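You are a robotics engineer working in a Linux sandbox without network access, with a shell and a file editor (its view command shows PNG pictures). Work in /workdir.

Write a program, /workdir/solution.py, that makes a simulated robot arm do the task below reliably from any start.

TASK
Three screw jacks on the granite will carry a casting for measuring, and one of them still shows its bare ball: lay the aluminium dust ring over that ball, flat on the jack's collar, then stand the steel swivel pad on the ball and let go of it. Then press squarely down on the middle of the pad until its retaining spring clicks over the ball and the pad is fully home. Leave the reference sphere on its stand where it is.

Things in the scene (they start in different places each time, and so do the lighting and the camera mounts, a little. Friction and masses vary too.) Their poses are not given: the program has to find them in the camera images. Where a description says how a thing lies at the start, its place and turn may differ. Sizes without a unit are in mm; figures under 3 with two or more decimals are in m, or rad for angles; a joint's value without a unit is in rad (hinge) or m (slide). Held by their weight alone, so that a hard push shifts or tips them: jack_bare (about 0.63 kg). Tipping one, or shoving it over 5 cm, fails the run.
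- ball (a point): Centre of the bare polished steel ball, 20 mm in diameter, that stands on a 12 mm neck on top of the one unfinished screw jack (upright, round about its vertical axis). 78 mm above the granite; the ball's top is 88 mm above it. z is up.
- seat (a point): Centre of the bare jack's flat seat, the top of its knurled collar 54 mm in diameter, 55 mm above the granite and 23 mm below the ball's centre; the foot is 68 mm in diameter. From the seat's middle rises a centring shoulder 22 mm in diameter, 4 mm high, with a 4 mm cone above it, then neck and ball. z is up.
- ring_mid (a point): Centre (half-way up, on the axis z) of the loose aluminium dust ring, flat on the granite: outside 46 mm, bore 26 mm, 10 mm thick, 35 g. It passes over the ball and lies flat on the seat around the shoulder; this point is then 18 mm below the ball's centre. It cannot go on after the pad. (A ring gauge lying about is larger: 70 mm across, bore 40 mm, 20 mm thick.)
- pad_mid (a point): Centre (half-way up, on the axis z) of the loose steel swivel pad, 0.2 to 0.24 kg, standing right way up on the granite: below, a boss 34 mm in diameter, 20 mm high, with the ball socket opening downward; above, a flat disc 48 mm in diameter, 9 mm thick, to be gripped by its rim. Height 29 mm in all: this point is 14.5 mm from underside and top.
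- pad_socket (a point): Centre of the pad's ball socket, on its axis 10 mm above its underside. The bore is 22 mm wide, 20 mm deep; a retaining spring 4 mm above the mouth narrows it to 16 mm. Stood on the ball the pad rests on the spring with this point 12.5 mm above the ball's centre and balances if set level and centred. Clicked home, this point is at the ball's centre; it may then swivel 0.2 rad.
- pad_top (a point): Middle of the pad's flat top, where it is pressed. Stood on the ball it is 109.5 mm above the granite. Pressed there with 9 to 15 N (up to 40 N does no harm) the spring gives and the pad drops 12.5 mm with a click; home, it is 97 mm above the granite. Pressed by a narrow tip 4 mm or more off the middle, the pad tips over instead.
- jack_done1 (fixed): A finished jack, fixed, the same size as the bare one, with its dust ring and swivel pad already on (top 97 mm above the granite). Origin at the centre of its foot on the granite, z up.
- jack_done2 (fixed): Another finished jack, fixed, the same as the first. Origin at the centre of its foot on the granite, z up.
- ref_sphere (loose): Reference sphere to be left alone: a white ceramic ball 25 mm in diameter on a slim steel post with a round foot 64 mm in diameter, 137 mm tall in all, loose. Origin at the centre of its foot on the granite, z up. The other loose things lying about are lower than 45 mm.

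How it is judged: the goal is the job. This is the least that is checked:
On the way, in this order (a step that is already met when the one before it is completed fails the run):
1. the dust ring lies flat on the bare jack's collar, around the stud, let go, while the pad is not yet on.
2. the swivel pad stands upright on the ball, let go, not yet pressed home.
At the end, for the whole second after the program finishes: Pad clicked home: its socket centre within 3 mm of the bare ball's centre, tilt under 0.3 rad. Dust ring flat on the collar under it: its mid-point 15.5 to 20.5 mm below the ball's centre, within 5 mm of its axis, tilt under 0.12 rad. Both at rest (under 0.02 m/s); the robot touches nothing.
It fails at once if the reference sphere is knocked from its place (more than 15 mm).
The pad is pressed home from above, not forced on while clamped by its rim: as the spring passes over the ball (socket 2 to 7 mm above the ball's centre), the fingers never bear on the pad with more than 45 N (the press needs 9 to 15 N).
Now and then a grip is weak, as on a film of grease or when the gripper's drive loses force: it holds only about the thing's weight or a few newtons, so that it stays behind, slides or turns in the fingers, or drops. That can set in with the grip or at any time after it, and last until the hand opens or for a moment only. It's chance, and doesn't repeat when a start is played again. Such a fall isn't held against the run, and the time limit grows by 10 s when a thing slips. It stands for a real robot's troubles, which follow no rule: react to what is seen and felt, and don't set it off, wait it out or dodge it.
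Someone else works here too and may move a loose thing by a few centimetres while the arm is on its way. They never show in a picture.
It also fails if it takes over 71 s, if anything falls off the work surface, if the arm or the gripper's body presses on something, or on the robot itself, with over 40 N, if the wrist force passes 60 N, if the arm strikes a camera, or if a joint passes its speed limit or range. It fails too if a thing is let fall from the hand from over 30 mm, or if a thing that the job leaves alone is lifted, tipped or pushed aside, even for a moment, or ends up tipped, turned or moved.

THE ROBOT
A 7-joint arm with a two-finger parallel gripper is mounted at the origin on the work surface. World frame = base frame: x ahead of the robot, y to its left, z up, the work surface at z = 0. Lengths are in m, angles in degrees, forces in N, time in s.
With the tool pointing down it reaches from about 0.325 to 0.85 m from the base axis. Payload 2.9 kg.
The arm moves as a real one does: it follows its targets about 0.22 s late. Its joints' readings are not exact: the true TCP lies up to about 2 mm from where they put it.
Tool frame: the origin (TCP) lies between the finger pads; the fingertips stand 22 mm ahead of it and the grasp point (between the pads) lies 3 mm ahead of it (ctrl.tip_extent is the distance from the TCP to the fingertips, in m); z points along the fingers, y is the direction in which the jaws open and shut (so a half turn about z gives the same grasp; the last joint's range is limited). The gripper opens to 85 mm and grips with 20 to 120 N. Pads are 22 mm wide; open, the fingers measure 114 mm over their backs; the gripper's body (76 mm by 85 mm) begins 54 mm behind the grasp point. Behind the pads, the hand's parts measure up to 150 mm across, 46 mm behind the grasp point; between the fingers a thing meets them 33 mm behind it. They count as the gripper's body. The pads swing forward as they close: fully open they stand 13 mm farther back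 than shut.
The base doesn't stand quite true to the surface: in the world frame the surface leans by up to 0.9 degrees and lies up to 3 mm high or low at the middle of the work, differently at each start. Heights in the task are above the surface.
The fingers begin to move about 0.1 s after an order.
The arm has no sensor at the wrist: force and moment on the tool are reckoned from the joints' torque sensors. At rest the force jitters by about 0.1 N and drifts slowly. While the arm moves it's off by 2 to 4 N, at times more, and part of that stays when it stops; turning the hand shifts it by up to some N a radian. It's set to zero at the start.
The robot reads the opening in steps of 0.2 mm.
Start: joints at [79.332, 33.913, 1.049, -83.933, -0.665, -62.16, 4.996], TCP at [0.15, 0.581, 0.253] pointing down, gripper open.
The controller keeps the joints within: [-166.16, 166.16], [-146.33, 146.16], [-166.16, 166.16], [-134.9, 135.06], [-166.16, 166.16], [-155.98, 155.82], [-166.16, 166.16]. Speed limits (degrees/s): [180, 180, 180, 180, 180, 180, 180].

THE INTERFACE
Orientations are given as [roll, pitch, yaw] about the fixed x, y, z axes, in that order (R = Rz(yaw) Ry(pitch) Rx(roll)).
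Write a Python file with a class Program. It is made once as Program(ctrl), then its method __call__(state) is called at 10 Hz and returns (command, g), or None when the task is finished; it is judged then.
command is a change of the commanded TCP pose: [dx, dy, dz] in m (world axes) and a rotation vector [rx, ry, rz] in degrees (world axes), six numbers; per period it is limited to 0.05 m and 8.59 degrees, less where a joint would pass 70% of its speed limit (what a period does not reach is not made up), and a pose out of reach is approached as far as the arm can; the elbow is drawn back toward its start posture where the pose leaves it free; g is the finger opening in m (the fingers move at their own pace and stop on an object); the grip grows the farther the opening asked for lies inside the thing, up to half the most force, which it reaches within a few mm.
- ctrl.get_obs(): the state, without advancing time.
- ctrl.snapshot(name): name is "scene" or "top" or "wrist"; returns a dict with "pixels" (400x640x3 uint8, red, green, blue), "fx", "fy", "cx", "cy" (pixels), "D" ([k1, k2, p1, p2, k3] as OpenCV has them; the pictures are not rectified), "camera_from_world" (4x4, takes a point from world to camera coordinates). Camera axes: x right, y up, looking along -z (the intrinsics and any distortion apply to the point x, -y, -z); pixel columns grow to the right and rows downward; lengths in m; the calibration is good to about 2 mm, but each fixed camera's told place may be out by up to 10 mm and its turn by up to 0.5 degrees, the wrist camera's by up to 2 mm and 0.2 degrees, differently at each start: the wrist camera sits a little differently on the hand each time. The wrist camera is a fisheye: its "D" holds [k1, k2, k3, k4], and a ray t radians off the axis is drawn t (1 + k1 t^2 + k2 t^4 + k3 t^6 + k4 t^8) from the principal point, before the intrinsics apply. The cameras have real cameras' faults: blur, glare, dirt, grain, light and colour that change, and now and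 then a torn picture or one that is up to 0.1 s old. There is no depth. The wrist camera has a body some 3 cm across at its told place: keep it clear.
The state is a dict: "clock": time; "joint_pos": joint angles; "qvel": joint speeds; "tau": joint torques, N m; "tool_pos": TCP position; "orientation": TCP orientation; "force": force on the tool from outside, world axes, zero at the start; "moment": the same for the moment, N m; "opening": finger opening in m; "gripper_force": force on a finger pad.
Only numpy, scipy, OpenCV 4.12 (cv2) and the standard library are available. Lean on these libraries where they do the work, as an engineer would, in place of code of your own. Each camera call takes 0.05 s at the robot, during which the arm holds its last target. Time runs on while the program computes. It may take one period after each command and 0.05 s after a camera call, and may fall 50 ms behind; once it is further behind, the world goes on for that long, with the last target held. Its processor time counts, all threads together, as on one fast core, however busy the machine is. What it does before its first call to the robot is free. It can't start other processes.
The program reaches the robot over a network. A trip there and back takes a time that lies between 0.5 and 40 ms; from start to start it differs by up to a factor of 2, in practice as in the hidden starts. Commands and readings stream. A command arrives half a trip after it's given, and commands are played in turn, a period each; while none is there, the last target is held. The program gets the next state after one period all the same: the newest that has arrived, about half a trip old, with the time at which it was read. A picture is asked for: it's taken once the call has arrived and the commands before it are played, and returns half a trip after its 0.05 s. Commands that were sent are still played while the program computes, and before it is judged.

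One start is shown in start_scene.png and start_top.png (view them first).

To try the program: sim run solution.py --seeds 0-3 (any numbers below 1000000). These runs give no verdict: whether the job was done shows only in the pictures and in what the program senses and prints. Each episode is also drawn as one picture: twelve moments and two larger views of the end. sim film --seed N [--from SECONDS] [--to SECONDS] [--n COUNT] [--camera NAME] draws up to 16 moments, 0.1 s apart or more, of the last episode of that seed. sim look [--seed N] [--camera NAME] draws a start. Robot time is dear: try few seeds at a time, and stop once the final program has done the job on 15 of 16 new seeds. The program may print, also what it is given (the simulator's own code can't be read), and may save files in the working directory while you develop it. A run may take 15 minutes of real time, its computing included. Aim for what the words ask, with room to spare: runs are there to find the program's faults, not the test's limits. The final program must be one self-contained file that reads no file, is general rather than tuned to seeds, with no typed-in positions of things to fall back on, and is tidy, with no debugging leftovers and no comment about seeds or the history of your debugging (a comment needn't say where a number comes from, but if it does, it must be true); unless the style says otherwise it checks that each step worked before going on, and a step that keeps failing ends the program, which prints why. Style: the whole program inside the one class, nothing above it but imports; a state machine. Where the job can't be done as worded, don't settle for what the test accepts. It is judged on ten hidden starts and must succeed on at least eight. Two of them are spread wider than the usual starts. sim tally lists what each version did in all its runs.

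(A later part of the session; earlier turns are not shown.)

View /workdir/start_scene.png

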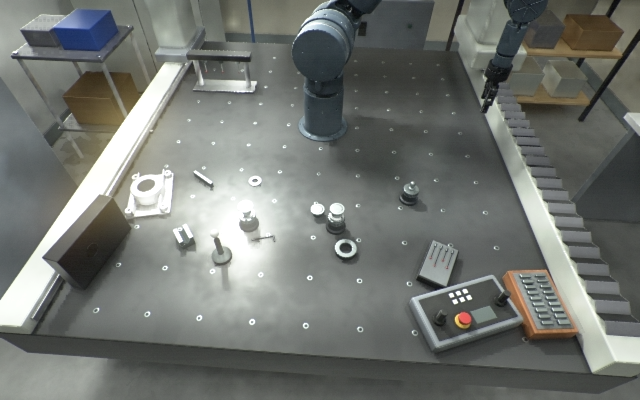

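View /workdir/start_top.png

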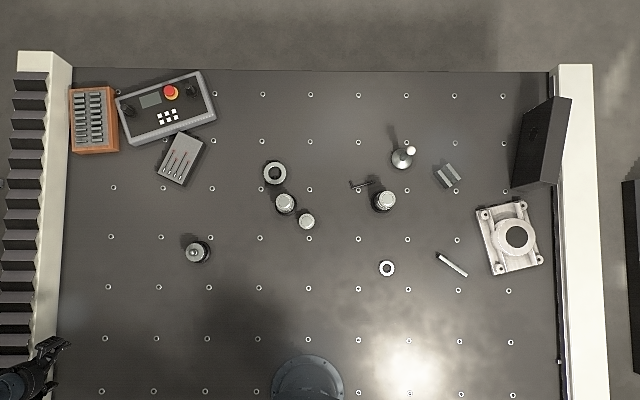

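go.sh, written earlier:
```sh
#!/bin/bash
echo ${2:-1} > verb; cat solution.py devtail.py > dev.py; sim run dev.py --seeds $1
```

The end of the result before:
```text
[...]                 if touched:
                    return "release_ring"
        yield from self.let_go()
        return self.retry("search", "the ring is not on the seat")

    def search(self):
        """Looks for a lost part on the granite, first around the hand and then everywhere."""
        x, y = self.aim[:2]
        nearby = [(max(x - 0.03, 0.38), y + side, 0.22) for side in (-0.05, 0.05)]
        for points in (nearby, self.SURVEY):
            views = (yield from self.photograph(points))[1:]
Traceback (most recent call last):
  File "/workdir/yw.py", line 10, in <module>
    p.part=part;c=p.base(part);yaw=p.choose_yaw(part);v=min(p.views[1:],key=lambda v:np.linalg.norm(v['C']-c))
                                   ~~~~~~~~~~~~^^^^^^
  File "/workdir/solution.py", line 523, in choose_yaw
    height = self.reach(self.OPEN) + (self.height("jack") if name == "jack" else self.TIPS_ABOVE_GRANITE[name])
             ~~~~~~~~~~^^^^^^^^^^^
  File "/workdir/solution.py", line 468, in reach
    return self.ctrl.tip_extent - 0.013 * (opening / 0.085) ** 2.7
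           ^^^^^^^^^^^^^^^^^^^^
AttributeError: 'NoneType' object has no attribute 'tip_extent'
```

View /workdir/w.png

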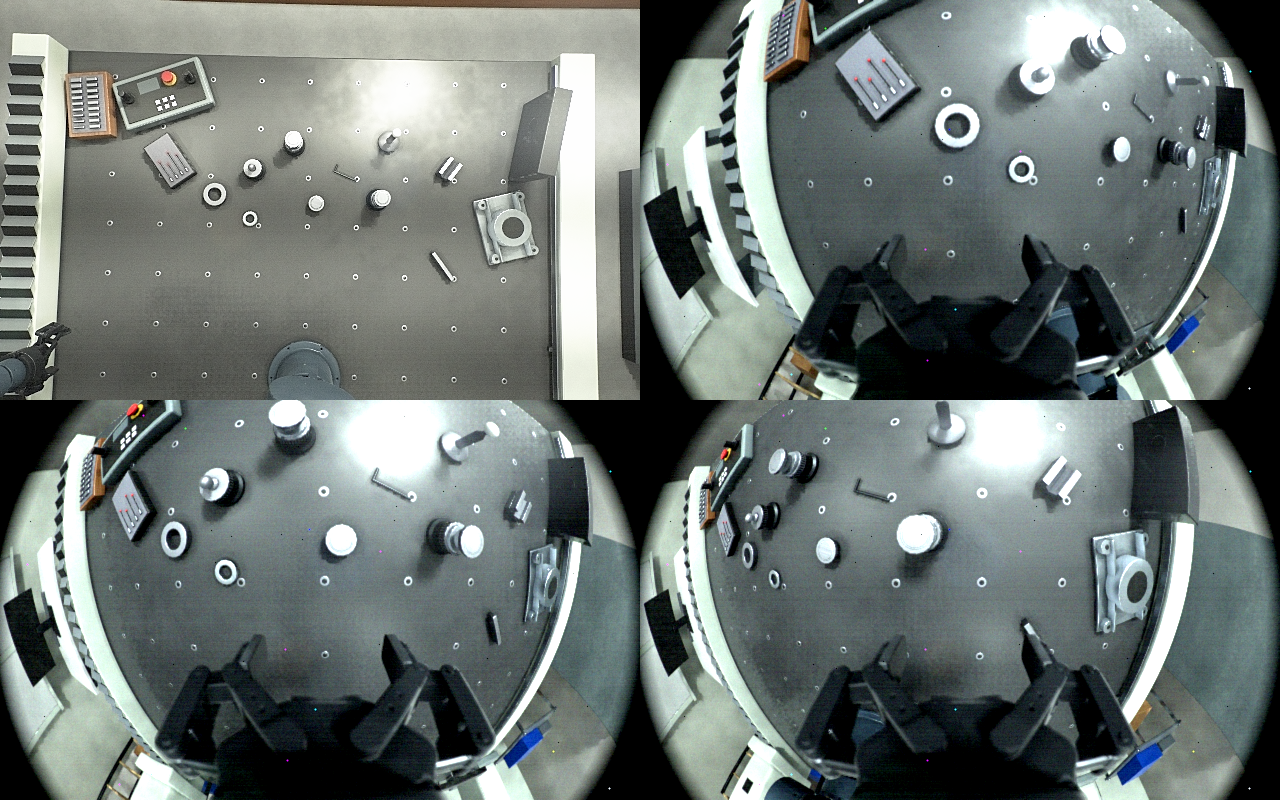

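```bash
cd /workdir && cat -n solution.py | sed -n 1,430p
```

```bash
cd /workdir && cat -n solution.py | sed -n '430,$p'; cat devtail.py go.sh ed.py
```

```text
     1	import itertools
     2	
     3	import cv2
     4	import numpy as np
     5	from scipy.ndimage import gaussian_filter
     6	from scipy.optimize import least_squares
     7	from scipy.spatial.transform import Rotation
     8	
     9	
    10	class Program:
    11	    """Lays the dust ring on the bare jack, stands the swivel pad on its ball and presses it home.
    12	
    13	    A state machine: each state is a generator that yields once per control period and
    14	    returns the name of the next state. Lengths are in m, angles in degrees, forces in N.
    15	    """
    16	
    17	    PERIOD = 0.1
    18	    MAX_TRIES = 4
    19	
    20	    # Circles that show each kind of thing: (radius, height, +1 if brighter inside, else -1).
    21	    # The centre of the first one is the thing's reference point.
    22	    CIRCLES = {
    23	        "ring": [(0.023, 0.010, 1), (0.013, 0.010, -1)],
    24	        "pad": [(0.024, 0.029, 1)],
    25	        "jack": [(0.027, 0.055, 1)],
    26	        "done": [(0.024, 0.097, 1)],
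    27	        "gauge": [(0.035, 0.020, 1), (0.020, 0.020, -1)],
    28	        "sphere": [(0.0125, 0.1245, 1), (0.032, 0.006, 1)],
    29	    }
    30	    # Upright cylinders that enclose each kind of thing: (radius, top).
    31	    BULK = {
    32	        "ring": [(0.023, 0.010)],
    33	        "pad": [(0.024, 0.029)],
    34	        "jack": [(0.034, 0.020), (0.027, 0.065), (0.010, 0.088)],
    35	        "done": [(0.034, 0.020), (0.027, 0.065), (0.024, 0.097)],
    36	        "gauge": [(0.035, 0.020)],
    37	        "sphere": [(0.032, 0.020), (0.015, 0.137)],
    38	    }
    39	    THINGS = {"ring": "ring", "pad": "pad", "jack": "jack", "done1": "done", "done2": "done",
    40	              "gauge": "gauge", "sphere": "sphere"}
    41	    # Boxes that enclose the hand: (centre x, half x, half y, underside above the TCP).
    42	    HAND = [(0, 0.012, 0.047, -0.022), (0, 0.016, 0.060, 0.010), (0, 0.020, 0.075, 0.030),
    43	            (0, 0.038, 0.043, 0.051), (0.060, 0.040, 0.020, 0.100)]
    44	
    45	    CHAMFER = 0.0005            # by which a top face looks smaller than its thing
    46	    BALL_TOP = 0.033            # above the seat
    47	    STANDING_TOP = 0.0545       # pad's top above the seat, resting on its spring
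    48	    HOME_TOP = 0.042            # the same, clicked home
    49	    TIPS_ABOVE_GRANITE = {"ring": 0.004, "pad": 0.010}
    50	    OPEN = 0.064
    51	    WIDE = 0.080
    52	    SQUEEZE = 0.010
    53	
    54	    AREA = (0.26, 0.82, -0.52, 0.52)    # x and y limits of the granite that is searched
    55	    CELL = 0.002
    56	    SURVEY = [(0.46, 0.27, 0.26), (0.47, 0.0, 0.26), (0.48, -0.27, 0.26)]
    57	    TRAVEL_Z = 0.185
    58	    UP = np.array([[0, 0, 1.0]])
    59	    # Share of a command that the arm has yet to carry out, by the command's age.
    60	    LAG = ([0.08, 0.18, 0.28, 0.38, 0.48, 0.58], [1.0, 0.88, 0.42, 0.12, 0.03, 0.0])
    61	    # The controller's first target; the arm itself may start a few mm off it.
    62	    START = (0.15, 0.581, 0.253)
    63	
    64	    def __init__(self, ctrl):
    65	        cv2.setNumThreads(1)
    66	        self.ctrl = ctrl
    67	        self.obs = None
    68	        self.machine = self.run()
    69	        self.aim = None             # x, y, z and yaw that the hand should have
    70	        self.target = None          # position and turn that the controller has been given
    71	        self.trim = np.zeros(6)
    72	        self.misses = []
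    73	        self.sent = []
    74	        self.command = None
    75	        self.grip = self.OPEN
    76	        self.part = "ring"
    77	        self.tries = {}
    78	        self.refused_yaws = []
    79	        self.views = []
    80	        self.grasp = None
    81	        self.jack_yaw = None
    82	        # Kalman filter: wrist camera's shift and turn, surface height and slopes, then each thing.
    83	        self.slot = {name: slice(9 + 3 * i, 12 + 3 * i) for i, name in enumerate(self.THINGS)}
    84	        self.x = np.zeros(9 + 3 * len(self.THINGS))
    85	        self.P = np.zeros((self.x.size, self.x.size))
    86	        self.P[:9, :9] = np.diag([0.0017] * 3 + [0.002] * 3 + [0.003, 0.009, 0.009]) ** 2
    87	
    88	    def __call__(self, state):
    89	        self.obs = state
    90	        if self.aim is None:
    91	            at_start = np.linalg.norm(self.tcp() - self.START) < 0.02
    92	            self.aim = np.r_[self.START if at_start else self.tcp(), state["orientation"][2]]
    93	            self.target = self.aim[:3].copy(), self.attitude(self.aim[3])
    94	        else:
    95	            self.sent = self.sent[-7:] + [(state["clock"] - self.PERIOD, self.command)]
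    96	        self.watch_tracking()
    97	        try:
    98	            next(self.machine)
    99	        except StopIteration:
   100	            return None
   101	        self.command = self.next_command()
   102	        return self.command.copy(), self.grip
   103	
   104	    # ------------------------------------------------------------------ states
   105	
   106	    def run(self):
   107	        state = "survey"
   108	        while state is not None:
   109	            state = yield from getattr(self, state)()
   110	
   111	    def retry(self, state, why):
   112	        """Goes on to `state` after a failed step, or ends the program if it keeps failing."""
   113	        key = (self.part, state)
   114	        self.tries[key] = self.tries.get(key, 0) + 1
   115	        if self.tries[key] >= self.MAX_TRIES:
   116	            print(f"Stopped: {why}, and trying again has not helped.")
   117	            return "withdraw"
   118	        print(f"{self.obs['clock']:.1f} s: {why}; trying again.")
   119	        return state
   120	
   121	    def survey(self):
   122	        """Finds everything from the top camera and three wrist pictures."""
   123	        aside = (0, 0.1, -0.1, 0.05)[self.tries.get((self.part, "survey"), 0)]
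   124	        self.views = yield from self.photograph(np.add(self.SURVEY, (0, aside, 0)))
   125	        found = self.identify(self.views)
   126	        if found is None:
   127	            return self.retry("survey", "the jacks, ring, pad and sphere were not all seen")
   128	        for name, xy in found.items():
   129	            self.put(name, xy)
   130	        for view, name in itertools.product(self.views[1:], ("gauge", "done1", "done2", "jack", "pad")):
   131	            if np.linalg.norm(self.at(name)[:2] - view["C"][:2]) < 0.25:
   132	                self.update(name, view, self.sight(view, self.THINGS[name], self.at(name), 0.008), 0.002)
   133	        return "approach"
   134	
   135	    def approach(self):
   136	        """Travels to the part and turns the hand so that it will clear the things around it."""
   137	        part = self.part
   138	        self.grip = self.OPEN
   139	        yield from self.rise()
   140	        yield from self.move(np.r_[self.at(part)[:2], self.TRAVEL_Z], self.choose_yaw(part), 0.45)
   141	        yield from self.settle(0.004, 0.8)
   142	        before = self.at(part)
   143	        self.loosen(part, 0.03)
   144	        if not self.look(part, 0.07):
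   145	            return self.retry("search", f"the {part} is not where it was")
   146	        if np.linalg.norm(self.at(part) - before) > 0.008:
   147	            self.views = self.views + [self.take("wrist")]
   148	            yield from self.move(np.r_[self.at(part)[:2], self.TRAVEL_Z], self.choose_yaw(part))
   149	        return "descend"
   150	
   151	    def descend(self):
   152	        """Brings the open fingers down around the part, looking again before and after."""
   153	        part = self.part
   154	        yield from self.move(self.grip_point() + (0, 0, 0.035), speed=0.16)
   155	        yield from self.settle(0.002)
   156	        if not self.still_there(0.006):
   157	            return self.retry("approach", f"the {part} has moved")
   158	        goal = self.grip_point()
   159	        self.aim[:2] = goal[:2]
   160	        blocked = yield from self.lower(goal[2], 0.05, 0.012, 0.003, 7, 0.003)
   161	        if not self.still_there(0.005):
   162	            return self.retry("approach", f"the {part} has moved")
   163	        if blocked:
   164	            self.refused_yaws.append(self.aim[3])
   165	            return self.retry("approach", f"the fingers met something beside the {part}")
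   166	        return "close"
   167	
   168	    def close(self):
   169	        """Grips the part, notes how it lies in the hand and checks the grip as it starts to lift."""
   170	        part = self.part
   171	        self.grip = self.width(part) - self.SQUEEZE
   172	        yield from self.wait_for_fingers()
   173	        view = self.take("wrist")
   174	        self.obs = self.ctrl.get_obs()
   175	        seen = self.sight(view, part, self.at(part), 0.006) or self.sight(self.take("wrist"), part, self.at(part), 0.006)
   176	        if seen is None or not self.gripping():
   177	            yield from self.let_go()
   178	            return self.retry("approach", f"the fingers did not close on the {part}")
   179	        self.grasp = dict(view=view, seen=seen, tcp=self.tcp(), turn=self.turn(), yaw=self.aim[3])
   180	        self.loosen(part, 0.002)
   181	        self.update(part, view, seen, 0.0002)
   182	        # The jaws centre the part, which tells where the camera sits across the hand.
   183	        across = self.turn().apply([0, 1, 0])
   184	        self.fuse(self.rows(part, across[None]), [across @ self.tcp()], [[0.0002 ** 2]])
   185	
   186	        if (yield from self.lift(self.aim[2] + 0.018, 0.08, self.firm)):
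   187	            yield from self.wait(0.3)
   188	        return "carry" if self.firm() and self.held_true() else "put_back"
   189	
   190	    def carry(self):
   191	        """Carries the part to the jack, measures the jack and lines the part up above the ball."""
   192	        if self.part == "ring":
   193	            # The pad is set down at the same turn, so that the camera's errors cancel.
   194	            self.jack_yaw = self.choose_yaw("jack")
   195	        ahead = self.attitude(self.jack_yaw).apply([1, 0, 0])
   196	        outlook = self.at("jack")[:2] - 0.035 * ahead[:2]
   197	        if not (yield from self.haul(outlook, self.jack_yaw)):
   198	            return "dropped"
   199	        yield from self.settle(0.003, 0.8)
   200	        seen = self.find_jack()
   201	        if not self.held_true():
   202	            return "put_back"
   203	        if not seen:
   204	            self.jack_yaw += 40 * np.sign(self.bearing("jack") - self.jack_yaw + 0.1)
   205	            return self.retry("carry", "the bare jack cannot be seen")
   206	
   207	        above = self.over_jack(self.BALL_TOP + 0.008 + self.height(self.part))
   208	        for point, speed in ((np.r_[above[:2], self.aim[2]], 0.12), (above, 0.05)):
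   209	            if not (yield from self.move(point, None, speed, self.gripping)):
   210	                return "dropped"
   211	        yield from self.settle(0.001)
   212	        if self.part == "ring":
   213	            self.look("jack", 0)
   214	        if not self.held_true():
   215	            return "put_back"
   216	        return "lay_ring" if self.part == "ring" else "stand_pad"
   217	
   218	    def lay_ring(self):
   219	        """Lowers the ring over the ball until it is felt to lie on the seat."""
   220	        goal = self.over_jack(self.height("ring"))
   221	        self.aim[:2] = goal[:2]
   222	        touched = yield from self.lower(goal[2] - 0.008, 0.03, 0.005, 0.011, 6, 0.0015)
   223	        if not self.gripping():
   224	            return "dropped"
   225	        if not touched or self.tcp()[2] > goal[2] + 0.0035:
   226	            return self.retry("back_off", "the ring did not come down on the seat")
   227	        if self.firm():
   228	            rise = self.tcp()[2] - self.grasp["tcp"][2] - self.height("ring")
   229	            self.fuse(self.rows("jack", self.UP) - self.rows("ring", self.UP), [rise], [[0.0004 ** 2]])
   230	        return "release_ring"
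   231	
   232	    def release_ring(self):
   233	        yield from self.let_go()
   234	        self.part, self.refused_yaws = "pad", []
   235	        return "approach"
   236	
   237	    def stand_pad(self):
   238	        """Lowers the pad until its spring rests on the ball, and lets go."""
   239	        goal = self.over_jack(self.STANDING_TOP)
   240	        self.aim[:2] = goal[:2]
   241	        yield from self.lower(goal[2] - 0.003, 0.010, 0.004, 0.0055, 4, 0.0006)
   242	        if not self.gripping():
   243	            return "dropped"
   244	        if self.tcp()[2] > goal[2] + 0.003:
   245	            return self.retry("back_off", "the pad's socket missed the ball")
   246	        yield from self.let_go(self.WIDE)
   247	        return "check_pad"
   248	
   249	    def check_pad(self):
   250	        """Looks whether the pad stands on the ball."""
   251	        self.grip = self.WIDE
   252	        top = self.on_axis(self.STANDING_TOP)
   253	        yield from self.lift(top[2] + self.ctrl.tip_extent + 0.018, 0.1)
   254	        yield from self.settle(0.003, 0.6)
   255	        if not any(self.sight(self.take("wrist"), "pad", top, 0.012) for _ in range(3)):
   256	            print("The pad cannot be made out on the ball; feeling for it.")
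   257	        return "press"
   258	
   259	    def press(self):
   260	        """Presses the middle of the pad with the shut fingertips until it is home."""
   261	        self.grip = 0.0
   262	        tips = np.array([0, 0, self.ctrl.tip_extent])
   263	        yield from self.move(self.on_axis(self.STANDING_TOP + 0.007) + tips, speed=0.025)
   264	        yield from self.wait_for_fingers()
   265	        yield from self.settle(0.001)
   266	        home = self.on_axis(self.HOME_TOP)[2] + self.ctrl.tip_extent
   267	        blocked = yield from self.lower(home + 0.005, 0.010, 0.010, 0, 24, 0.002)
   268	        if not blocked:
   269	            blocked = yield from self.lower(home - 0.005, 0.005, 0.005, 0, 8)
   270	        depth = self.tcp()[2] - home
   271	        yield from self.lift(home + 0.035, 0.1)
   272	        if not blocked:
   273	            return self.retry("search", "the pad is not on the ball")
   274	        if depth > 0.0055:
   275	            return self.retry("check_pad", "the pad did not click home")
   276	        print("The ring is on and the pad is home.")
   277	        return "withdraw"
   278	
   279	    def withdraw(self):
   280	        yield from self.move(self.aim[:3] + (0, 0, 0.02))
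   281	        yield from self.wait(0.3)
   282	
   283	    def back_off(self):
   284	        """Lifts the part clear of the ball, to measure the jack afresh."""
   285	        yield from self.lift(self.over_jack(0.075)[2], 0.08)
   286	        self.loosen("jack", 0.005)
   287	        return "carry"
   288	
   289	    def put_back(self):
   290	        """Sets a part that is slipping down where it came from, to grip it afresh."""
   291	        source = self.grasp["tcp"]
   292	        if np.linalg.norm(self.aim[:2] - source[:2]) > 0.005:
   293	            if not (self.gripping() and (yield from self.haul(source[:2], self.grasp["yaw"]))):
   294	                return "dropped"
   295	            yield from self.move(source + (0, 0, 0.025), speed=0.15)
   296	        if self.gripping():
   297	            # It may have slid down the fingers by as much as they overlap it.
   298	            slide = self.height(self.part) - self.TIPS_ABOVE_GRANITE[self.part]
   299	            yield from self.lower(source[2], 0.04, 0.008, slide - 0.003, 6)
   300	        yield from self.let_go()
   301	        return self.retry("descend", f"the {self.part} slipped in the fingers")
   302	
   303	    def dropped(self):
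   304	        """A part lost right above the ball may have fallen into place."""
   305	        yield from self.let_go()
   306	        if np.linalg.norm((self.tcp() - self.at("jack"))[:2]) > 0.012:
   307	            return self.retry("search", f"the {self.part} was dropped")
   308	        return self.retry("feel_ring" if self.part == "ring" else "check_pad", f"the {self.part} fell over the jack")
   309	
   310	    def feel_ring(self):
   311	        """Closes the fingers just above the seat to learn whether the ring lies there."""
   312	        goal = self.on_axis(0.003 + self.reach(self.width("ring")))
   313	        yield from self.move(np.r_[goal[:2], self.aim[2]], speed=0.05)
   314	        blocked = yield from self.lower(goal[2], 0.03, 0.007, 0.012, 6, 0.002)
   315	        if not blocked:
   316	            self.grip = self.width("ring") - self.SQUEEZE
   317	            yield from self.wait_for_fingers()
   318	            if self.gripping():
   319	                touched = yield from self.lower(goal[2] - 0.008, 0.005, 0.005, 0, 6)
   320	                if touched:
   321	                    return "release_ring"
   322	        yield from self.let_go()
   323	        return self.retry("search", "the ring is not on the seat")
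   324	
   325	    def search(self):
   326	        """Looks for a lost part on the granite, first around the hand and then everywhere."""
   327	        x, y = self.aim[:2]
   328	        nearby = [(max(x - 0.03, 0.38), y + side, 0.22) for side in (-0.05, 0.05)]
   329	        for points in (nearby, self.SURVEY):
   330	            views = (yield from self.photograph(points))[1:]
   331	            for score, xy in self.peaks(self.vote(views, self.part), 5):
   332	                if score > 0.58 and all(np.linalg.norm(xy - self.at(name)[:2]) > 0.042
   333	                                        for name in self.THINGS if name not in ("ring", "pad")):
   334	                    self.put(self.part, xy)
   335	                    self.views, self.refused_yaws = views + self.views, []
   336	                    return "approach"
   337	        return self.retry("search", f"the {self.part} cannot be found lying flat on the granite")
   338	
   339	    # ------------------------------------------------------------------ motion
   340	
   341	    def tcp(self):
   342	        return np.array(self.obs["tool_pos"])
   343	
   344	    def turn(self):
   345	        return Rotation.from_euler("xyz", self.obs["orientation"], degrees=True)
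   346	
   347	    def attitude(self, yaw):
   348	        """The hand square to the granite."""
   349	        lean = Rotation.from_rotvec([self.x[8], -self.x[7], 0])
   350	        return lean * Rotation.from_euler("xyz", [180, 0, yaw], degrees=True)
   351	
   352	    def pending(self):
   353	        """Motion that has been ordered but not yet made."""
   354	        return sum((np.interp(self.obs["clock"] - t, *self.LAG) * c for t, c in self.sent), np.zeros(6))
   355	
   356	    def watch_tracking(self):
   357	        """Notes how far the hand will end up from its aim, and trims away a miss that lasts.
   358	
   359	        Friction holds a joint back for a moment whenever it reverses. The controller makes that up
   360	        itself, and correcting it from here as well would only make the arm hunt.
   361	        """
   362	        pending = self.pending()
   363	        twist = (self.turn() * self.attitude(self.aim[3]).inv()).as_rotvec(degrees=True)
   364	        miss = np.r_[self.tcp() - self.aim[:3], twist] + pending
   365	        self.misses = self.misses[-6:] + [miss]
   366	        steady = len(self.misses) == 7 and np.ptp(self.misses, axis=0)[:3].max() < 0.0005
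   367	        if np.linalg.norm(pending[:3]) > 0.004:
   368	            return
   369	        if miss[:3] @ self.trim[:3] > 0.0012 * np.linalg.norm(self.trim[:3]):
   370	            # The joint has come free, so the trim now overshoots.
   371	            self.trim[:] = 0
   372	        elif steady and np.linalg.norm(miss[:3]) > 0.0025:
   373	            self.trim -= miss / 2
   374	            self.misses = [miss]
   375	
   376	    def next_command(self):
   377	        position, turn = self.target
   378	        wanted = Rotation.from_rotvec(self.trim[3:], degrees=True) * self.attitude(self.aim[3])
   379	        shift = self.aim[:3] + self.trim[:3] - position
   380	        spin = (wanted * turn.inv()).as_rotvec(degrees=True)
   381	        shift /= max(1, np.linalg.norm(shift) / 0.048)
   382	        spin /= max(1, np.linalg.norm(spin) / 8)
   383	        self.target = position + shift, Rotation.from_rotvec(spin, degrees=True) * turn
   384	        return np.r_[shift, spin]
   385	
   386	    def wait(self, seconds):
   387	        for _ in range(round(seconds / self.PERIOD)):
   388	            yield
   389	
   390	    def move(self, point, yaw=None, speed=0.3, while_=lambda: True):
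   391	        """A smooth straight move; returns False if it was cut short by its condition."""
   392	        start = self.aim.copy()
   393	        change = np.r_[point, start[3] if yaw is None else yaw] - start
   394	        length = np.linalg.norm(change[:3])
   395	        if length < 0.0005 and abs(change[3]) < 0.5:
   396	            return True
   397	        seconds = max(length / speed + speed / 1.2, abs(change[3]) / 68 + 0.3, 0.4)
   398	        count = int(np.ceil(seconds / self.PERIOD))
   399	        ramp = np.minimum(np.minimum(np.arange(1, count + 1), np.arange(count, 0, -1)), 4.0)
   400	        for share in np.cumsum(ramp) / ramp.sum():
   401	            self.aim = start + share * change
   402	            yield
   403	            if not while_():
   404	                return False
   405	        return True
   406	
   407	    def lift(self, z, speed, while_=lambda: True):
   408	        """Goes straight up, gently at first because the hand swerves as the joints reverse."""
   409	        for step in (0.001, 0.0015, 0.002):
   410	            self.aim[2] += step
   411	            yield
   412	        self.trim[:] = 0
   413	        return (yield from self.move(np.r_[self.aim[:2], z], None, speed, while_))
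   414	
   415	    def rise(self):
   416	        if self.aim[2] < self.TRAVEL_Z - 0.01:
   417	            yield from self.lift(self.TRAVEL_Z, 0.25)
   418	
   419	    def haul(self, xy, yaw):
   420	        """Takes the held part to xy, clear of all on the way; False if it is lost from the hand."""
   421	        path = np.linspace(self.aim[:2], xy, 40)
   422	        by_sphere = np.linalg.norm(path - self.at("sphere")[:2], axis=1).min() < 0.11
   423	        hang = self.grasp["tcp"][2] - self.base(self.part)[2]
   424	        z = self.base("jack")[2] + (0.155 if by_sphere else 0.115) + hang
   425	        return ((yield from self.move(np.r_[self.aim[:2], z], None, 0.2, self.gripping))
   426	                and (yield from self.move(np.r_[xy, z], yaw, 0.27, self.gripping)))
   427	
   428	    def settle(self, tolerance, seconds=1.5, vertical=0.002):
   429	        """Waits until the hand rests within the tolerances of its aim, sideways and in height."""
   430	        for _ in range(round(seconds / self.PERIOD)):
```

```text
   430	        for _ in range(round(seconds / self.PERIOD)):
   431	            last = self.tcp()
   432	            yield
   433	            error = self.aim[:3] - self.tcp()
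   434	            if (np.linalg.norm(error[:2]) < tolerance and abs(error[2]) < vertical
   435	                    and np.linalg.norm(self.tcp() - last) < 0.0008):
   436	                return
   437	
   438	    def lower(self, z, speed, creep, last, limit, tolerance=np.inf):
   439	        """Goes down to z, creeping the `last` part of the way and pausing while off its line by more
   440	        than the tolerance. Stops and returns True if the upward force grows by `limit`."""
   441	        forces = [self.obs["force"][2]]
   442	        patience = 15
   443	        while patience > 0 or self.aim[2] > z:
   444	            left = self.aim[2] - z
   445	            if left <= 0 or (patience > 0 and np.linalg.norm(self.misses[-1][:2]) > tolerance):
   446	                patience -= 1
   447	            else:
   448	                rate = min(speed, max(creep, 4 * (left - last)), creep + 0.02 * len(forces))
   449	                self.aim[2] = max(z, self.aim[2] - rate * self.PERIOD)
   450	                if self.aim[2] == z:
   451	                    patience = 12
   452	            yield
   453	            if self.obs["force"][2] - np.median(forces[-12:]) > limit:
   454	                self.aim[2] = self.tcp()[2] + 0.0002
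   455	                return True
   456	            if self.aim[2] <= z and self.tcp()[2] < z + 0.0005:
   457	                break
   458	            forces.append(self.obs["force"][2])
   459	        return False
   460	
   461	    # ------------------------------------------------------------------ hand
   462	
   463	    def width(self, part):
   464	        return 2 * self.CIRCLES[part][0][0]
   465	
   466	    def reach(self, opening):
   467	        """How far the fingertips stand ahead of the TCP; they swing back as they open."""
   468	        return self.ctrl.tip_extent - 0.013 * (opening / 0.085) ** 2.7
   469	
   470	    def wait_for_fingers(self):
   471	        yield from self.wait(0.3)
   472	        for _ in range(15):
   473	            last = self.obs["opening"]
   474	            yield
   475	            if abs(self.obs["opening"] - last) < 0.0003:
   476	                return
   477	
   478	    def let_go(self, opening=OPEN):
   479	        self.grip = opening
   480	        yield from self.wait_for_fingers()
   481	
   482	    def gripping(self):
   483	        return -0.006 < self.obs["opening"] - self.width(self.part) < 0.003
   484	
   485	    def firm(self):
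   486	        return self.gripping() and self.obs["gripper_force"] > 35
   487	
   488	    def held_true(self):
   489	        """Whether the part still lies in the fingers as it did when they closed."""
   490	        if not self.gripping():
   491	            return False
   492	        first = self.grasp["seen"]
   493	        for _ in range(3):
   494	            view = dict(self.grasp["view"], grey=self.take("wrist")["grey"])
   495	            seen = self.fit_circles(view, self.part, first["centre"])
   496	            if seen is not None and np.linalg.norm(seen["centre"] - first["centre"]) < 0.0015:
   497	                return True
   498	        return False
   499	
   500	    def grip_point(self):
   501	        """Where the TCP must be to grip the part."""
   502	        part = self.part
   503	        return self.base(part) + (0, 0, self.TIPS_ABOVE_GRANITE[part] + self.reach(self.width(part) - 0.003))
   504	
   505	    def over_jack(self, top):
   506	        """Where the TCP must be for the held part's top to be this far above the seat, on its axis."""
   507	        offset = self.grasp["turn"].inv().apply(self.at(self.part) - self.grasp["tcp"])
   508	        return self.on_axis(top) - self.attitude(self.aim[3]).apply(offset)
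   509	
   510	    # ------------------------------------------------------------------ planning
   511	
   512	    def obstacles(self, but):
   513	        """(name, radius, top) of the cylinders in the hand's way."""
   514	        return [(name, radius, top) for name, kind in self.THINGS.items()
   515	                if name not in (but, self.part, "ring") for radius, top in self.BULK[kind]]
   516	
   517	    def bearing(self, name):
   518	        return np.degrees(np.arctan2(self.at(name)[1], self.at(name)[0]))
   519	
   520	    def choose_yaw(self, name):
   521	        """The hand's turn at the part or at the jack that keeps it best clear of other things and glare."""
   522	        centre, radial = self.at(name)[:2], self.bearing(name)
   523	        height = self.reach(self.OPEN) + (self.height("jack") if name == "jack" else self.TIPS_ABOVE_GRANITE[name])
   524	        clutter = self.clutter(name) if name == self.part else None
   525	
   526	        def cost(yaw):
   527	            axes = self.attitude(yaw).as_matrix()[:2, :2]
   528	            gap = 0.03
   529	            for other, radius, top in self.obstacles(name):
   530	                local = (self.at(other)[:2] - centre) @ axes
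   531	                for x, half_x, half_y, under in self.HAND:
   532	                    if height + under < top + 0.008:
   533	                        outside = np.maximum(np.abs(local - (x, 0)) - (half_x, half_y), 0)
   534	                        gap = min(gap, np.linalg.norm(outside) - radius)
   535	            total = ((0.03 - gap) / 0.012) ** 2 + abs(yaw - self.aim[3]) / 400 + abs(yaw - radial) / 400
   536	            total += 3 * sum(abs((yaw - bad + 90) % 180 - 90) < 30 for bad in self.refused_yaws)
   537	            total += self.glare(-0.5 * axes[:, 0])
   538	            if clutter is not None:
   539	                x, y = np.abs(clutter @ axes).T
   540	                total += min(np.count_nonzero((x < 0.018) & (y < 0.054)) / 40, 2.5)
   541	            return total
   542	
   543	        return min(radial + np.arange(-110, 111, 10), key=cost)
   544	
   545	    # ------------------------------------------------------------------ where things are
   546	
   547	    def at(self, name):
   548	        return self.x[self.slot[name]].copy()
   549	
   550	    def height(self, name):
   551	        return self.CIRCLES[self.THINGS[name]][0][1]
   552	
   553	    def base(self, name):
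   554	        return self.at(name) - (0, 0, self.height(name))
   555	
   556	    def on_axis(self, height):
   557	        """The point on the bare jack's axis at this height above its seat."""
   558	        return self.at("jack") + height * np.array([-self.x[7], -self.x[8], 1])
   559	
   560	    def rows(self, name, matrix):
   561	        H = np.zeros((len(matrix), self.x.size))
   562	        H[:, self.slot[name]] = matrix
   563	        return H
   564	
   565	    def put(self, name, xy):
   566	        """Starts a thing's estimate afresh, standing on the granite."""
   567	        slot = self.slot[name]
   568	        F = np.eye(self.x.size)
   569	        F[slot] = 0
   570	        F[slot.stop - 1, 6:9] = 1, xy[0] - 0.55, xy[1]
   571	        self.x, self.P = F @ self.x, F @ self.P @ F.T
   572	        self.x[slot] += *xy, self.height(name)
   573	        self.P[slot, slot] += np.diag([0.005, 0.005, 0.001]) ** 2
   574	
   575	    def loosen(self, name, sigma):
   576	        """Allows for the thing having shifted sideways."""
   577	        slot = self.slot[name]
   578	        self.P[slot, slot] += np.diag([sigma, sigma, 0.01 * sigma]) ** 2
   579	
   580	    def fuse(self, H, measured, noise):
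   581	        gain = self.P @ H.T @ np.linalg.inv(H @ self.P @ H.T + noise)
   582	        self.x = self.x + gain @ (measured - H @ self.x)
   583	        self.P = self.P - gain @ H @ self.P
   584	        self.P = (self.P + self.P.T) / 2
   585	
   586	    def update(self, name, view, seen, pose_error, offset=0):
   587	        """Fuses a sighting: the thing, plus the offset, lies on the ray through the centre seen."""
   588	        if seen is None:
   589	            return
   590	        ray = seen["centre"] - view["C"]
   591	        across = np.c_[np.eye(2), -ray[:2] / ray[2]]
   592	        H = self.rows(name, across)
   593	        H[:, 0:3] = -across @ view["R"].T
   594	        H[:, 3:6] = -across @ np.cross(view["R"], ray).T
   595	        measured = across @ (seen["centre"] - offset) + H[:, 0:3] @ view["shift"]
   596	        noise = seen["cov"] + pose_error ** 2 * np.eye(2)
   597	        miss = measured - H @ self.x
   598	        if miss @ np.linalg.solve(H @ self.P @ H.T + noise, miss) > 16:
   599	            self.loosen(name, np.linalg.norm(miss))
   600	        self.fuse(H, measured, noise)
   601	
   602	    def photograph(self, points):
   603	        """A picture from the top camera and one from the wrist at each point."""
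   604	        self.grip = self.WIDE
   605	        views = [self.take("top")]
   606	        yield from self.rise()
   607	        for point in points:
   608	            yield from self.move(point, 0.0, 0.45)
   609	            yield from self.wait(0.4)
   610	            views.append(self.take("wrist"))
   611	        return views
   612	
   613	    def look(self, name, reach):
   614	        """Measures a thing with the wrist camera; two pictures must agree."""
   615	        sightings = []
   616	        for _ in range(4):
   617	            view = self.take("wrist")
   618	            seen = self.sight(view, self.THINGS[name], self.at(name), reach)
   619	            if seen is None:
   620	                continue
   621	            for earlier_view, earlier in sightings:
   622	                if np.linalg.norm(seen["centre"] - earlier["centre"]) < 0.001:
   623	                    # A picture may be a little old, which matters if the hand is still moving.
   624	                    drift = np.linalg.norm(view["C"] - earlier_view["C"])
   625	                    distance = np.linalg.norm(seen["centre"] - view["C"])
   626	                    self.update(name, view, seen, np.hypot(0.0012 * distance, drift))
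   627	                    return True
   628	            sightings.append((view, seen))
   629	        return False
   630	
   631	    def still_there(self, slack):
   632	        before = self.at(self.part)
   633	        return self.look(self.part, 0.05) and np.linalg.norm((self.at(self.part) - before)[:2]) < slack
   634	
   635	    def find_jack(self):
   636	        """Measures the bare jack. The ring spoils the view of its seat, so once that is on the earlier
   637	        measurement stands unless the jack has plainly been moved."""
   638	        if self.part == "ring":
   639	            self.loosen("jack", 0.03)
   640	            return self.look("jack", 0.06)
   641	        seat, ring_top = self.on_axis(0), self.on_axis(self.height("ring"))
   642	        trusted = self.P[self.slot["jack"], self.slot["jack"]][0, 0] < 0.004 ** 2
   643	        rings = []
   644	        for _ in range(4):
   645	            view = self.take("wrist")
   646	            ring = self.sight(view, "ring", ring_top, 0.06)
   647	            for seen, expected in ((ring, ring_top), (self.sight(view, "jack", seat, 0.06), seat)):
   648	                if trusted and seen and np.linalg.norm(seen["centre"] - expected) < 0.005:
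   649	                    return True
   650	            if ring and any(np.linalg.norm(ring["centre"] - other) < 0.001 for other in rings):
   651	                self.loosen("jack", 0.03)
   652	                self.update("jack", view, ring, 0.0005, ring_top - seat)
   653	                return True
   654	            if ring:
   655	                rings.append(ring["centre"])
   656	        return False
   657	
   658	    # ------------------------------------------------------------------ pictures
   659	
   660	    def take(self, camera):
   661	        return self.make_view(self.ctrl.snapshot(camera), camera == "wrist")
   662	
   663	    def make_view(self, shot, fisheye):
   664	        """A grey picture with its camera, the wrist camera's place corrected as far as is known."""
   665	        pose = np.diag([1.0, -1, -1, 1]) @ shot["camera_from_world"]
   666	        shift = self.x[:3] * fisheye
   667	        return dict(grey=cv2.transform(shot["pixels"].astype(np.float32), np.full((1, 3), 1 / 3)),
   668	                    K=np.array([[shot["fx"], 0, shot["cx"]], [0, shot["fy"], shot["cy"]], [0, 0, 1]]),
   669	                    D=np.asarray(shot["D"], float), fisheye=fisheye,
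   670	                    R=pose[:3, :3], C=pose[:3, :3].T @ (shift - pose[:3, 3]), shift=shift)
   671	
   672	    def plan_view(self, view, corner, shape, cell):
   673	        """The picture redrawn on the level plane through `corner`, rows along x and columns along y,
   674	        and a mask of where it shows the scene rather than the hand or the picture's border."""
   675	        offset = (view["C"] - corner) / cell
   676	        K = np.array([[offset[2], 0, offset[1]], [0, offset[2], offset[0]], [0, 0, 1]])
   677	        R = np.array([[0, 1, 0], [1, 0, 0], [0, 0, -1.0]]) @ view["R"].T
   678	        model = cv2.fisheye if view["fisheye"] else cv2
   679	        u, v = model.initUndistortRectifyMap(view["K"], view["D"], R, K, shape[::-1], cv2.CV_32FC1)
   680	        rows, columns = view["grey"].shape
   681	        visible = (u > 8) & (u < columns - 8) & (v > 8) & (v < rows - 8)
   682	        if view["fisheye"]:
   683	            visible &= (v < 240) | ((v < 285) & (abs(u - view["K"][0, 2]) < 50))
   684	        return cv2.remap(view["grey"], u, v, cv2.INTER_LINEAR, borderMode=cv2.BORDER_REPLICATE), visible
   685	
   686	    def slopes(self, image):
   687	        """Brightness gradient, scaled so that a clear edge has length 1 and grain much less."""
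   688	        image = cv2.GaussianBlur(image, (0, 0), 0.9)
   689	        gx, gy = cv2.Sobel(image, -1, 0, 1, scale=1 / 8), cv2.Sobel(image, -1, 1, 0, scale=1 / 8)
   690	        size = cv2.magnitude(gx, gy)
   691	        size = cv2.magnitude(size, np.full_like(size, 2 * np.median(size[::4, ::4]) + 1))
   692	        size = np.maximum(size, 0.7 * cv2.dilate(size, np.ones((3, 3))))
   693	        return gx / size, gy / size
   694	
   695	    def match(self, view, kind, corner, shape, cell):
   696	        """For the thing standing at each cell of a grid: the share of its circles that lies on
   697	        fitting edges, and the share that could be seen at all, neither hidden nor washed out."""
   698	        circles = self.CIRCLES[kind]
   699	        fitting, shown, last_height = 0, 0, None
   700	        for radius, height, sign in circles:
   701	            if height != last_height:
   702	                image, visible = self.plan_view(view, corner + (0, 0, height), shape, cell)
   703	                usable = np.float32(visible & (cv2.erode(image, np.ones((3, 3))) < 252))
   704	                gx, gy = (slope * visible for slope in self.slopes(image))
   705	                last_height = height
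   706	            n = int(radius / cell) + 3
   707	            kx, ky = np.mgrid[-n:n + 1, -n:n + 1].astype(np.float32)
   708	            r = np.hypot(kx, ky) + 1e-6
   709	            band = np.exp(-0.5 * ((r - radius / cell) / 0.6) ** 2)
   710	            band /= band.sum() * len(circles)
   711	            fitting = fitting - sign * (cv2.filter2D(gx, -1, band * kx / r) + cv2.filter2D(gy, -1, band * ky / r))
   712	            shown = shown + cv2.filter2D(usable, -1, band)
   713	        return fitting, shown
   714	
   715	    def vote(self, views, kind):
   716	        """The match over the whole area, averaged over the views, steep ones counting most."""
   717	        x0, x1, y0, y1 = self.AREA
   718	        shape = round((x1 - x0) / self.CELL), round((y1 - y0) / self.CELL)
   719	        x, y = np.indices(shape, np.float32) * self.CELL
   720	        total, weights = 0, 0.15
   721	        for view in views:
   722	            fitting, shown = self.match(view, kind, np.array([x0, y0, self.x[6]]), shape, self.CELL)
   723	            dx, dy, dz = view["C"] - (x0, y0, self.CIRCLES[kind][0][1])
   724	            # The slack, in cells, allows for the error in the camera's told place.
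   725	            if view["fisheye"]:
   726	                weight, slack = np.float32(dz ** 2 / (dz ** 2 + (x - dx) ** 2 + (y - dy) ** 2)), 3
   727	            else:
   728	                weight, slack = 0.8, 17
   729	            fitting = cv2.dilate(fitting, cv2.getStructuringElement(cv2.MORPH_ELLIPSE, (slack, slack)))
   730	            total, weights = total + weight * fitting, weights + weight * shown
   731	        return cv2.GaussianBlur(total / weights, (0, 0), 0.8)
   732	
   733	    def peaks(self, score, count):
   734	        found = []
   735	        for _ in range(count):
   736	            _, best, _, (j, i) = cv2.minMaxLoc(score)
   737	            found.append((best, np.array(self.AREA[::2]) + self.CELL * np.array([i, j])))
   738	            cv2.circle(score, (j, i), round(0.04 / self.CELL), -1, -1)
   739	        return found
   740	
   741	    def identify(self, views):
   742	        """The best-fitting set of places in which no two things overlap, or None."""
   743	        places = {kind: self.peaks(self.vote(views, kind), count) for kind, count in
   744	                  (("ring", 1), ("gauge", 1), ("sphere", 3), ("done", 4), ("jack", 4), ("pad", 6))}
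   745	        best, best_total = None, 0
   746	        for choice in itertools.product(*(places[kind] for kind in self.THINGS.values())):
   747	            scores, xy = zip(*choice)
   748	            if sum(scores) > best_total and min(scores) > 0.3 and all(
   749	                    np.linalg.norm(a - b) > 0.045 for a, b in itertools.combinations(xy[1:], 2)):
   750	                best, best_total = dict(zip(self.THINGS, xy)), sum(scores)
   751	        return best
   752	
   753	    def sight(self, view, kind, expected, reach):
   754	        """Finds a thing in one wrist picture, within `reach` of where it is expected."""
   755	        if reach == 0:
   756	            return self.fit_circles(view, kind, expected)
   757	        radius, height, _ = self.CIRCLES[kind][0]
   758	        cell = 0.0015
   759	        n = int((reach + radius) / cell) + 6
   760	        corner = expected - (n * cell, n * cell, height)
   761	        score, _ = self.match(view, kind, corner, (2 * n + 1, 2 * n + 1), cell)
   762	        distance = np.hypot(*(np.indices(score.shape) - n)) * cell
   763	        score[distance > reach] = -1
   764	        i, j = np.unravel_index(np.argmax(score - distance), score.shape)
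   765	        if score[i, j] < 0.25:
   766	            return None
   767	        return self.fit_circles(view, kind, corner + (i * cell, j * cell, height))
   768	
   769	    def fit_circles(self, view, kind, centre):
   770	        """Fits a thing's top circles to the edges near them; None if too little of them shows."""
   771	        circles = self.CIRCLES[kind]
   772	        cell, step = 0.0004, 0.0002
   773	        n = int(circles[0][0] / cell) + 20
   774	        corner = centre - (n * cell, n * cell, 0)
   775	        image, _ = self.plan_view(view, corner, (2 * n + 1, 2 * n + 1), cell)
   776	        angles = np.linspace(0, 2 * np.pi, 72, endpoint=False)
   777	        outward = np.c_[np.cos(angles), np.sin(angles)]
   778	        prior = np.diag([0.01, 0.01] + [0.7] * len(circles))
   779	        centre = centre.copy()
   780	        for window in (12, 7):
   781	            offsets = np.arange(-window - 6, window + 7) * step
   782	            rows, edges, weights = [], [], []
   783	            for own, (radius, _, sign) in zip(np.eye(len(circles)), circles):
   784	                radii = radius - sign * self.CHAMFER + offsets
   785	                points = (centre - corner)[:2] + outward[:, None] * radii[:, None]
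   786	                points = (points / cell).astype(np.float32)
   787	                profile = cv2.remap(image, points[..., 1], points[..., 0], cv2.INTER_LINEAR)
   788	                fall = -sign * gaussian_filter(profile, (0.7, 2), order=(0, 1), mode=("wrap", "nearest"))
   789	                peak = 6 + np.argmax(fall[:, 6:-6], axis=1)
   790	                a, b, c = (fall[np.arange(len(angles)), peak + k] for k in (-1, 0, 1))
   791	                good = (b > a) & (b > c) & (b > max(0.5, 0.12 * np.percentile(b, 80)))
   792	                a, b, c = a[good], b[good], c[good]
   793	                edges.append(offsets[peak[good]] + step * (a - c) / (2 * (a - 2 * b + c)))
   794	                rows.append(np.c_[outward[good], np.tile(own, (good.sum(), 1))])
   795	                weights.append(b)
   796	            A, edge, weight = np.vstack(rows), np.concatenate(edges) * 1000, np.concatenate(weights)
   797	            if len(edge) < 16:
   798	                return None
   799	            weight = np.sqrt(np.minimum(weight / np.median(weight), 1))
   800	            # Unknowns, in mm: the centre's shift and each circle's growth, which depends on the light.
   801	            system = np.vstack([A * weight[:, None], prior])
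   802	            target = np.r_[edge * weight, np.zeros(len(prior))]
   803	            fit = least_squares(lambda p: system @ p - target, np.zeros(len(prior)), lambda p: system.copy(),
   804	                                loss="cauchy", f_scale=0.35, max_nfev=15).x
   805	            centre[:2] += fit[:2] / 1000
   806	        inliers = np.abs(A @ fit - edge) < 0.6
   807	        cover = inliers.sum() / (len(angles) * len(circles))
   808	        if cover < 0.25:
   809	            return None
   810	        # Neighbouring edge points err together: a dozen count as one, good to 0.25 mm.
   811	        information = A[inliers].T @ A[inliers] / 12 / 0.25 ** 2 + (3 * prior) ** 2
   812	        return dict(centre=centre, cov=np.linalg.inv(information)[:2, :2] * 1e-6)
   813	
   814	    def clutter(self, name):
   815	        """Points around a part, relative to it, where the granite is not bare."""
   816	        centre, n = self.base(name), 40
   817	        shape = (2 * n + 1, 2 * n + 1)
   818	        edges = np.zeros(shape, bool)
   819	        # The nearest picture that shows a point has the last word on it.
   820	        for view in sorted(self.views, key=lambda v: -np.linalg.norm(v["C"] - centre)):
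   821	            if view["fisheye"]:
   822	                image, visible = self.plan_view(view, centre - (n * self.CELL, n * self.CELL, -0.008), shape, self.CELL)
   823	                edges = np.where(visible, cv2.magnitude(*self.slopes(image)) > 0.8, edges)
   824	        points = (np.argwhere(edges) - n) * self.CELL
   825	        return points[np.linalg.norm(points, axis=1) > 0.034]
   826	
   827	    def glare(self, slope):
   828	        """How washed out the granite looks, from 0 to 1, along a downward ray of this slope."""
   829	        shares = []
   830	        for view in self.views:
   831	            if view["fisheye"]:
   832	                corner = view["C"] + 0.2 * np.r_[slope - 0.15, -1]
   833	                image, _ = self.plan_view(view, corner, (13, 13), 0.005)
   834	                shares.append(np.mean(image > 245))
   835	        return np.mean(shares)


import pickle, time, os
_Base = Program
class Program(_Base):
    VERB = int(open('verb').read())
    def __init__(s, ctrl):
        super().__init__(ctrl); s.log=[]; s.shots=[]; s.fits=[]; s.name=''; s.tag=os.urandom(3).hex()
        np.set_printoptions(precision=2,suppress=True,linewidth=200)
        print('tag',s.tag); s.trail=[]
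    def say(s,*a):
        if s.VERB: print('%5.1f'%s.obs['clock'],*a)
    def run(s):
        state='survey'
        while state is not None:
            s.name=state; s.say('==',state,s.part,'yaw %.0f'%s.aim[3]); s.trail.append('%s@%.0f'%(state,s.obs['clock']))
            if state in('approach','check_pad'): s.say('   mount',s.x[:3]*1e3,np.degrees(s.x[3:6]),'plane',s.x[6]*1e3,np.degrees(s.x[7:9]))
            state=yield from getattr(s,state)()
        print(' '.join(s.trail)); s.dump()
    def dump(s):
        pickle.dump(dict(log=s.log,shots=s.shots,fits=s.fits),open('d/r_%s.pkl'%s.tag,'wb'))
    def make_view(s,shot,f):
        v=super().make_view(shot,f); s.shots.append(dict(shot,t=s.obs['clock'],state=s.name,fisheye=f,part=s.part)); return v
    def fit_circles(s,view,kind,c):
        r=super().fit_circles(view,kind,c)
        s.fits.append(dict(i=len(s.shots)-1,kind=kind,c0=c,r=r,R=view['R'],C=view['C'],state=s.name,t=s.obs['clock']))
        if s.name=='check_pad': print('   STAND',r and ((r['centre']-s.on_axis(s.STANDING_TOP))[:2]@s.attitude(s.aim[3]).as_matrix()[:2,:2]*1e3,))
        return r
    def update(s,name,view,seen,*a):
        b=s.at(name); super().update(name,view,seen,*a)
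        if s.name!='survey' and seen: s.say('   see',name,'cover %.2f'%0,'at',s.at(name)*1e3,'moved',(s.at(name)-b)*1e3)
    def held_true(s):
        r=super().held_true(); f=s.fits[-1]['r']
        s.say('   held',r,'open %.1f F %.0f'%(s.obs['opening']*1e3,s.obs['gripper_force']),f and ((f['centre']-s.grasp['seen']['centre'])*1e3,))
        return r
    def lower(s,goal,*a,**k):
        r=yield from super().lower(goal,*a,**k)
        s.say('   lower',r,'tcp-goal',(s.tcp()-np.r_[s.aim[:2],goal])*1e3,'trim',s.trim[:3]*1e3,'F',s.obs['force']); return r
    def __call__(s,st):
        try: r=super().__call__(st)
        except Exception:
            s.dump(); raise
        s.log.append(dict(st,aim=s.aim.copy(),state=s.name,cmd=None if r is None else r[0],g=s.grip))
        if st['clock']>69 and len(s.log)%20==0: s.dump()
        return r
#!/bin/bash
echo ${2:-1} > verb; cat solution.py devtail.py > dev.py; sim run dev.py --seeds $1
import re
def sub(a,b,f='solution.py'):
    s=open(f).read(); assert s.count(a)==1,(s.count(a),a); open(f,'w').write(s.replace(a,b))
def between(a,b,new,f='solution.py'):
    s=open(f).read(); i=s.index(a); j=s.index(b,i) if b else len(s); open(f,'w').write(s[:i]+new+s[j:])
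```

```bash
cd /workdir && python3 - <<'E'
from ed import *
sub('''        if self.part == "ring":
            # The pad is set down at the same turn, so that the camera's errors cancel.
            self.jack_yaw = self.choose_yaw("jack")
''','''        if self.jack_yaw is None:
            # Ring and pad are set down at the same turn, so that the camera's errors cancel.
            self.jack_yaw = self.choose_yaw("jack")
''')
sub('''            self.jack_yaw += 40 * np.sign(self.bearing("jack") - self.jack_yaw + 0.1)
''','''            self.refused_yaws.append(self.jack_yaw)
            self.jack_yaw = self.choose_yaw("jack")
''')
sub('''        seen = self.sight(view, part, self.at(part), 0.006) or self.sight(self.take("wrist"), part, self.at(part), 0.006)
''','''        seen = (self.sight(view, part, self.at(part), 0.006)
                or self.sight(self.take("wrist"), part, self.at(part), 0.006))
''')
sub('''        self.grasp = dict(view=view, seen=seen, tcp=self.tcp(), turn=self.turn(), yaw=self.aim[3])
''','''        self.grasp = dict(view=view, seen=seen, tcp=self.tcp(), turn=self.turn(), yaw=self.aim[3])
        self.refused_yaws = []
''')
sub('''        "ring": [(0.023, 0.010)],
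''','')
sub('''    # Upright cylinders that enclose each kind of thing: (radius, top).''','''    # Upright cylinders that enclose each kind of thing the hand could meet: (radius, top).''')
sub('''                if name not in (but, self.part, "ring") for radius, top in self.BULK[kind]]''','''                if name not in (but, self.part) for radius, top in self.BULK.get(kind, ())]''')
sub('''        print(f"{self.obs['clock']:.1f} s: {why}; trying again.")''','''        print(f"{self.obs['clock']:.1f} s: {why}; going to '{state}'.")''')
sub('''        if not blocked:
            return self.retry("search", "the pad is not on the ball")''','''        if not blocked:
            return self.retry("search", "the pad is not on the ball")''')
sub('''    def bearing(self, name):
        return np.degrees(np.arctan2(self.at(name)[1], self.at(name)[0]))

''','')
sub('''        centre, radial = self.at(name)[:2], self.bearing(name)
''','''        centre = self.at(name)[:2]
        radial = np.degrees(np.arctan2(centre[1], centre[0]))
''')
E
grep -n bearing solution.py; ./go.sh 24-25 > out.txt; grep -v -E "see |mount|drawn|printed" out.txt
```

```text
seed 24: ran (45.39 s, 0.92 s of it while the program computed)
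  peaks (forces smoothed over 0.04 s; joint_speed as a share of its limit): {'wrist_N': 17.87, 'joint_speed': 0.29}; upsets: ['dust_ring was moved 35 mm at 3.0 s']
    tag d12eff
      0.0 == survey ring yaw 76
      4.9 == approach ring yaw 0
      8.4 == descend ring yaw 52
     11.4    lower False tcp-goal [-0.   -0.05  0.47] trim [0. 0. 0.] F [-1.02  0.6   1.96]
     11.4 == close ring yaw 52
     13.0    held True open 42.5 F 61 (array([0.04, 0.03, 0.  ]),)
     13.0 == carry ring yaw 52
     15.1    held True open 42.5 F 61 (array([-0.05, -0.11,  0.  ]),)
     17.1    held True open 42.5 F 61 (array([-0.09, -0.21,  0.  ]),)
     17.1 == lay_ring ring yaw 56
     20.1    lower True tcp-goal [0.29 0.5  6.1 ] trim [0. 0. 0.] F [-1.32  5.05 11.18]
     20.1 == release_ring ring yaw 56
     20.5 == approach pad yaw 56
     23.5 == descend pad yaw 54
     26.7    lower False tcp-goal [-0.26 -0.17  0.32] trim [0. 0. 0.] F [-0.51  0.51  0.56]
     26.7 == close pad yaw 54
     28.3    held True open 45.8 F 62 (array([ 0.03, -0.02,  0.  ]),)
     28.3 == carry pad yaw 54
     31.4    held True open 45.8 F 62 (array([-0.31, -0.17,  0.  ]),)
     32.9    held True open 45.8 F 62 (array([-0.28, -0.07,  0.  ]),)
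     32.9 == stand_pad pad yaw 56
     36.2    lower True tcp-goal [-0.24 -0.44  1.09] trim [0. 0. 0.] F [-1.22  0.11  3.12]
     36.7 == check_pad pad yaw 56
       STAND (array([-0.03, -0.27]),)
     37.9 == press pad yaw 56
     41.2    lower False tcp-goal [ 0.28 -0.32  0.47] trim [0. 0. 0.] F [-1.31 -0.81  3.44]
     42.7    lower True tcp-goal [ 0.81 -0.62  4.6 ] trim [0. 0. 0.] F [-0.33  1.59 14.34]
    The ring is on and the pad is home.
     43.4 == withdraw pad yaw 56
    survey@0 approach@5 descend@8 close@11 carry@13 lay_ring@17 release_ring@20 approach@21 descend@24 close@27 carry@28 stand_pad@33 check_pad@37 press@38 withdraw@43
seed 25: ran (46.78 s, 0.9 s of it while the program computed)
  peaks (forces smoothed over 0.04 s; joint_speed as a share of its limit): {'wrist_N': 26.41, 'joint_speed': 0.48}
    tag e7cb5e
      0.0 == survey ring yaw 76
      4.9 == approach ring yaw 0
      8.1 == descend ring yaw -73
     12.3    lower False tcp-goal [ 0.01 -0.08  0.44] trim [0. 0. 0.] F [-1.43  1.47  0.67]
     12.3 == close ring yaw -73
     13.9    held True open 42.1 F 61 (array([0.06, 0.05, 0.  ]),)
     13.9 == carry ring yaw -73
     17.0    held True open 42.1 F 61 (array([ 0.08, -0.1 ,  0.  ]),)
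     18.4    held True open 42.1 F 61 (array([ 0.09, -0.03,  0.  ]),)
     18.4 == lay_ring ring yaw -73
     21.0    lower True tcp-goal [ 0.12 -0.04  8.66] trim [0. 0. 0.] F [-2.41  0.15 10.91]
     21.0 == release_ring ring yaw -73
     21.4 == approach pad yaw -73
     24.7 == descend pad yaw -26
     27.7    lower False tcp-goal [-2.8   0.97  0.22] trim [0. 0. 0.] F [-1.51  2.27  1.97]
     27.7 == close pad yaw -26
     29.3    held True open 45.8 F 62 (array([-0.01,  0.03,  0.  ]),)
     29.3 == carry pad yaw -26
     33.1    held True open 45.8 F 62 (array([0.  , 0.16, 0.  ]),)
     34.5    held True open 45.8 F 62 (array([-0.14,  0.06,  0.  ]),)
     34.5 == stand_pad pad yaw -73
     37.9    lower True tcp-goal [0.21 0.26 0.43] trim [0. 0. 0.] F [-2.5   2.28  6.62]
     38.4 == check_pad pad yaw -73
       STAND (array([ 1.59, -0.26]),)
     39.6 == press pad yaw -73
     42.6    lower False tcp-goal [ 0.31 -0.02  0.44] trim [0. 0. 0.] F [-0.63  1.31  6.84]
     44.1    lower True tcp-goal [0.38 0.64 4.31] trim [0. 0. 0.] F [-2.77  3.01 11.21]
    The ring is on and the pad is home.
     44.8 == withdraw pad yaw -73
    survey@0 approach@5 descend@8 close@12 carry@14 lay_ring@18 release_ring@21 approach@21 descend@25 close@28 carry@29 stand_pad@35 check_pad@38 press@40 withdraw@45
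2 run
```

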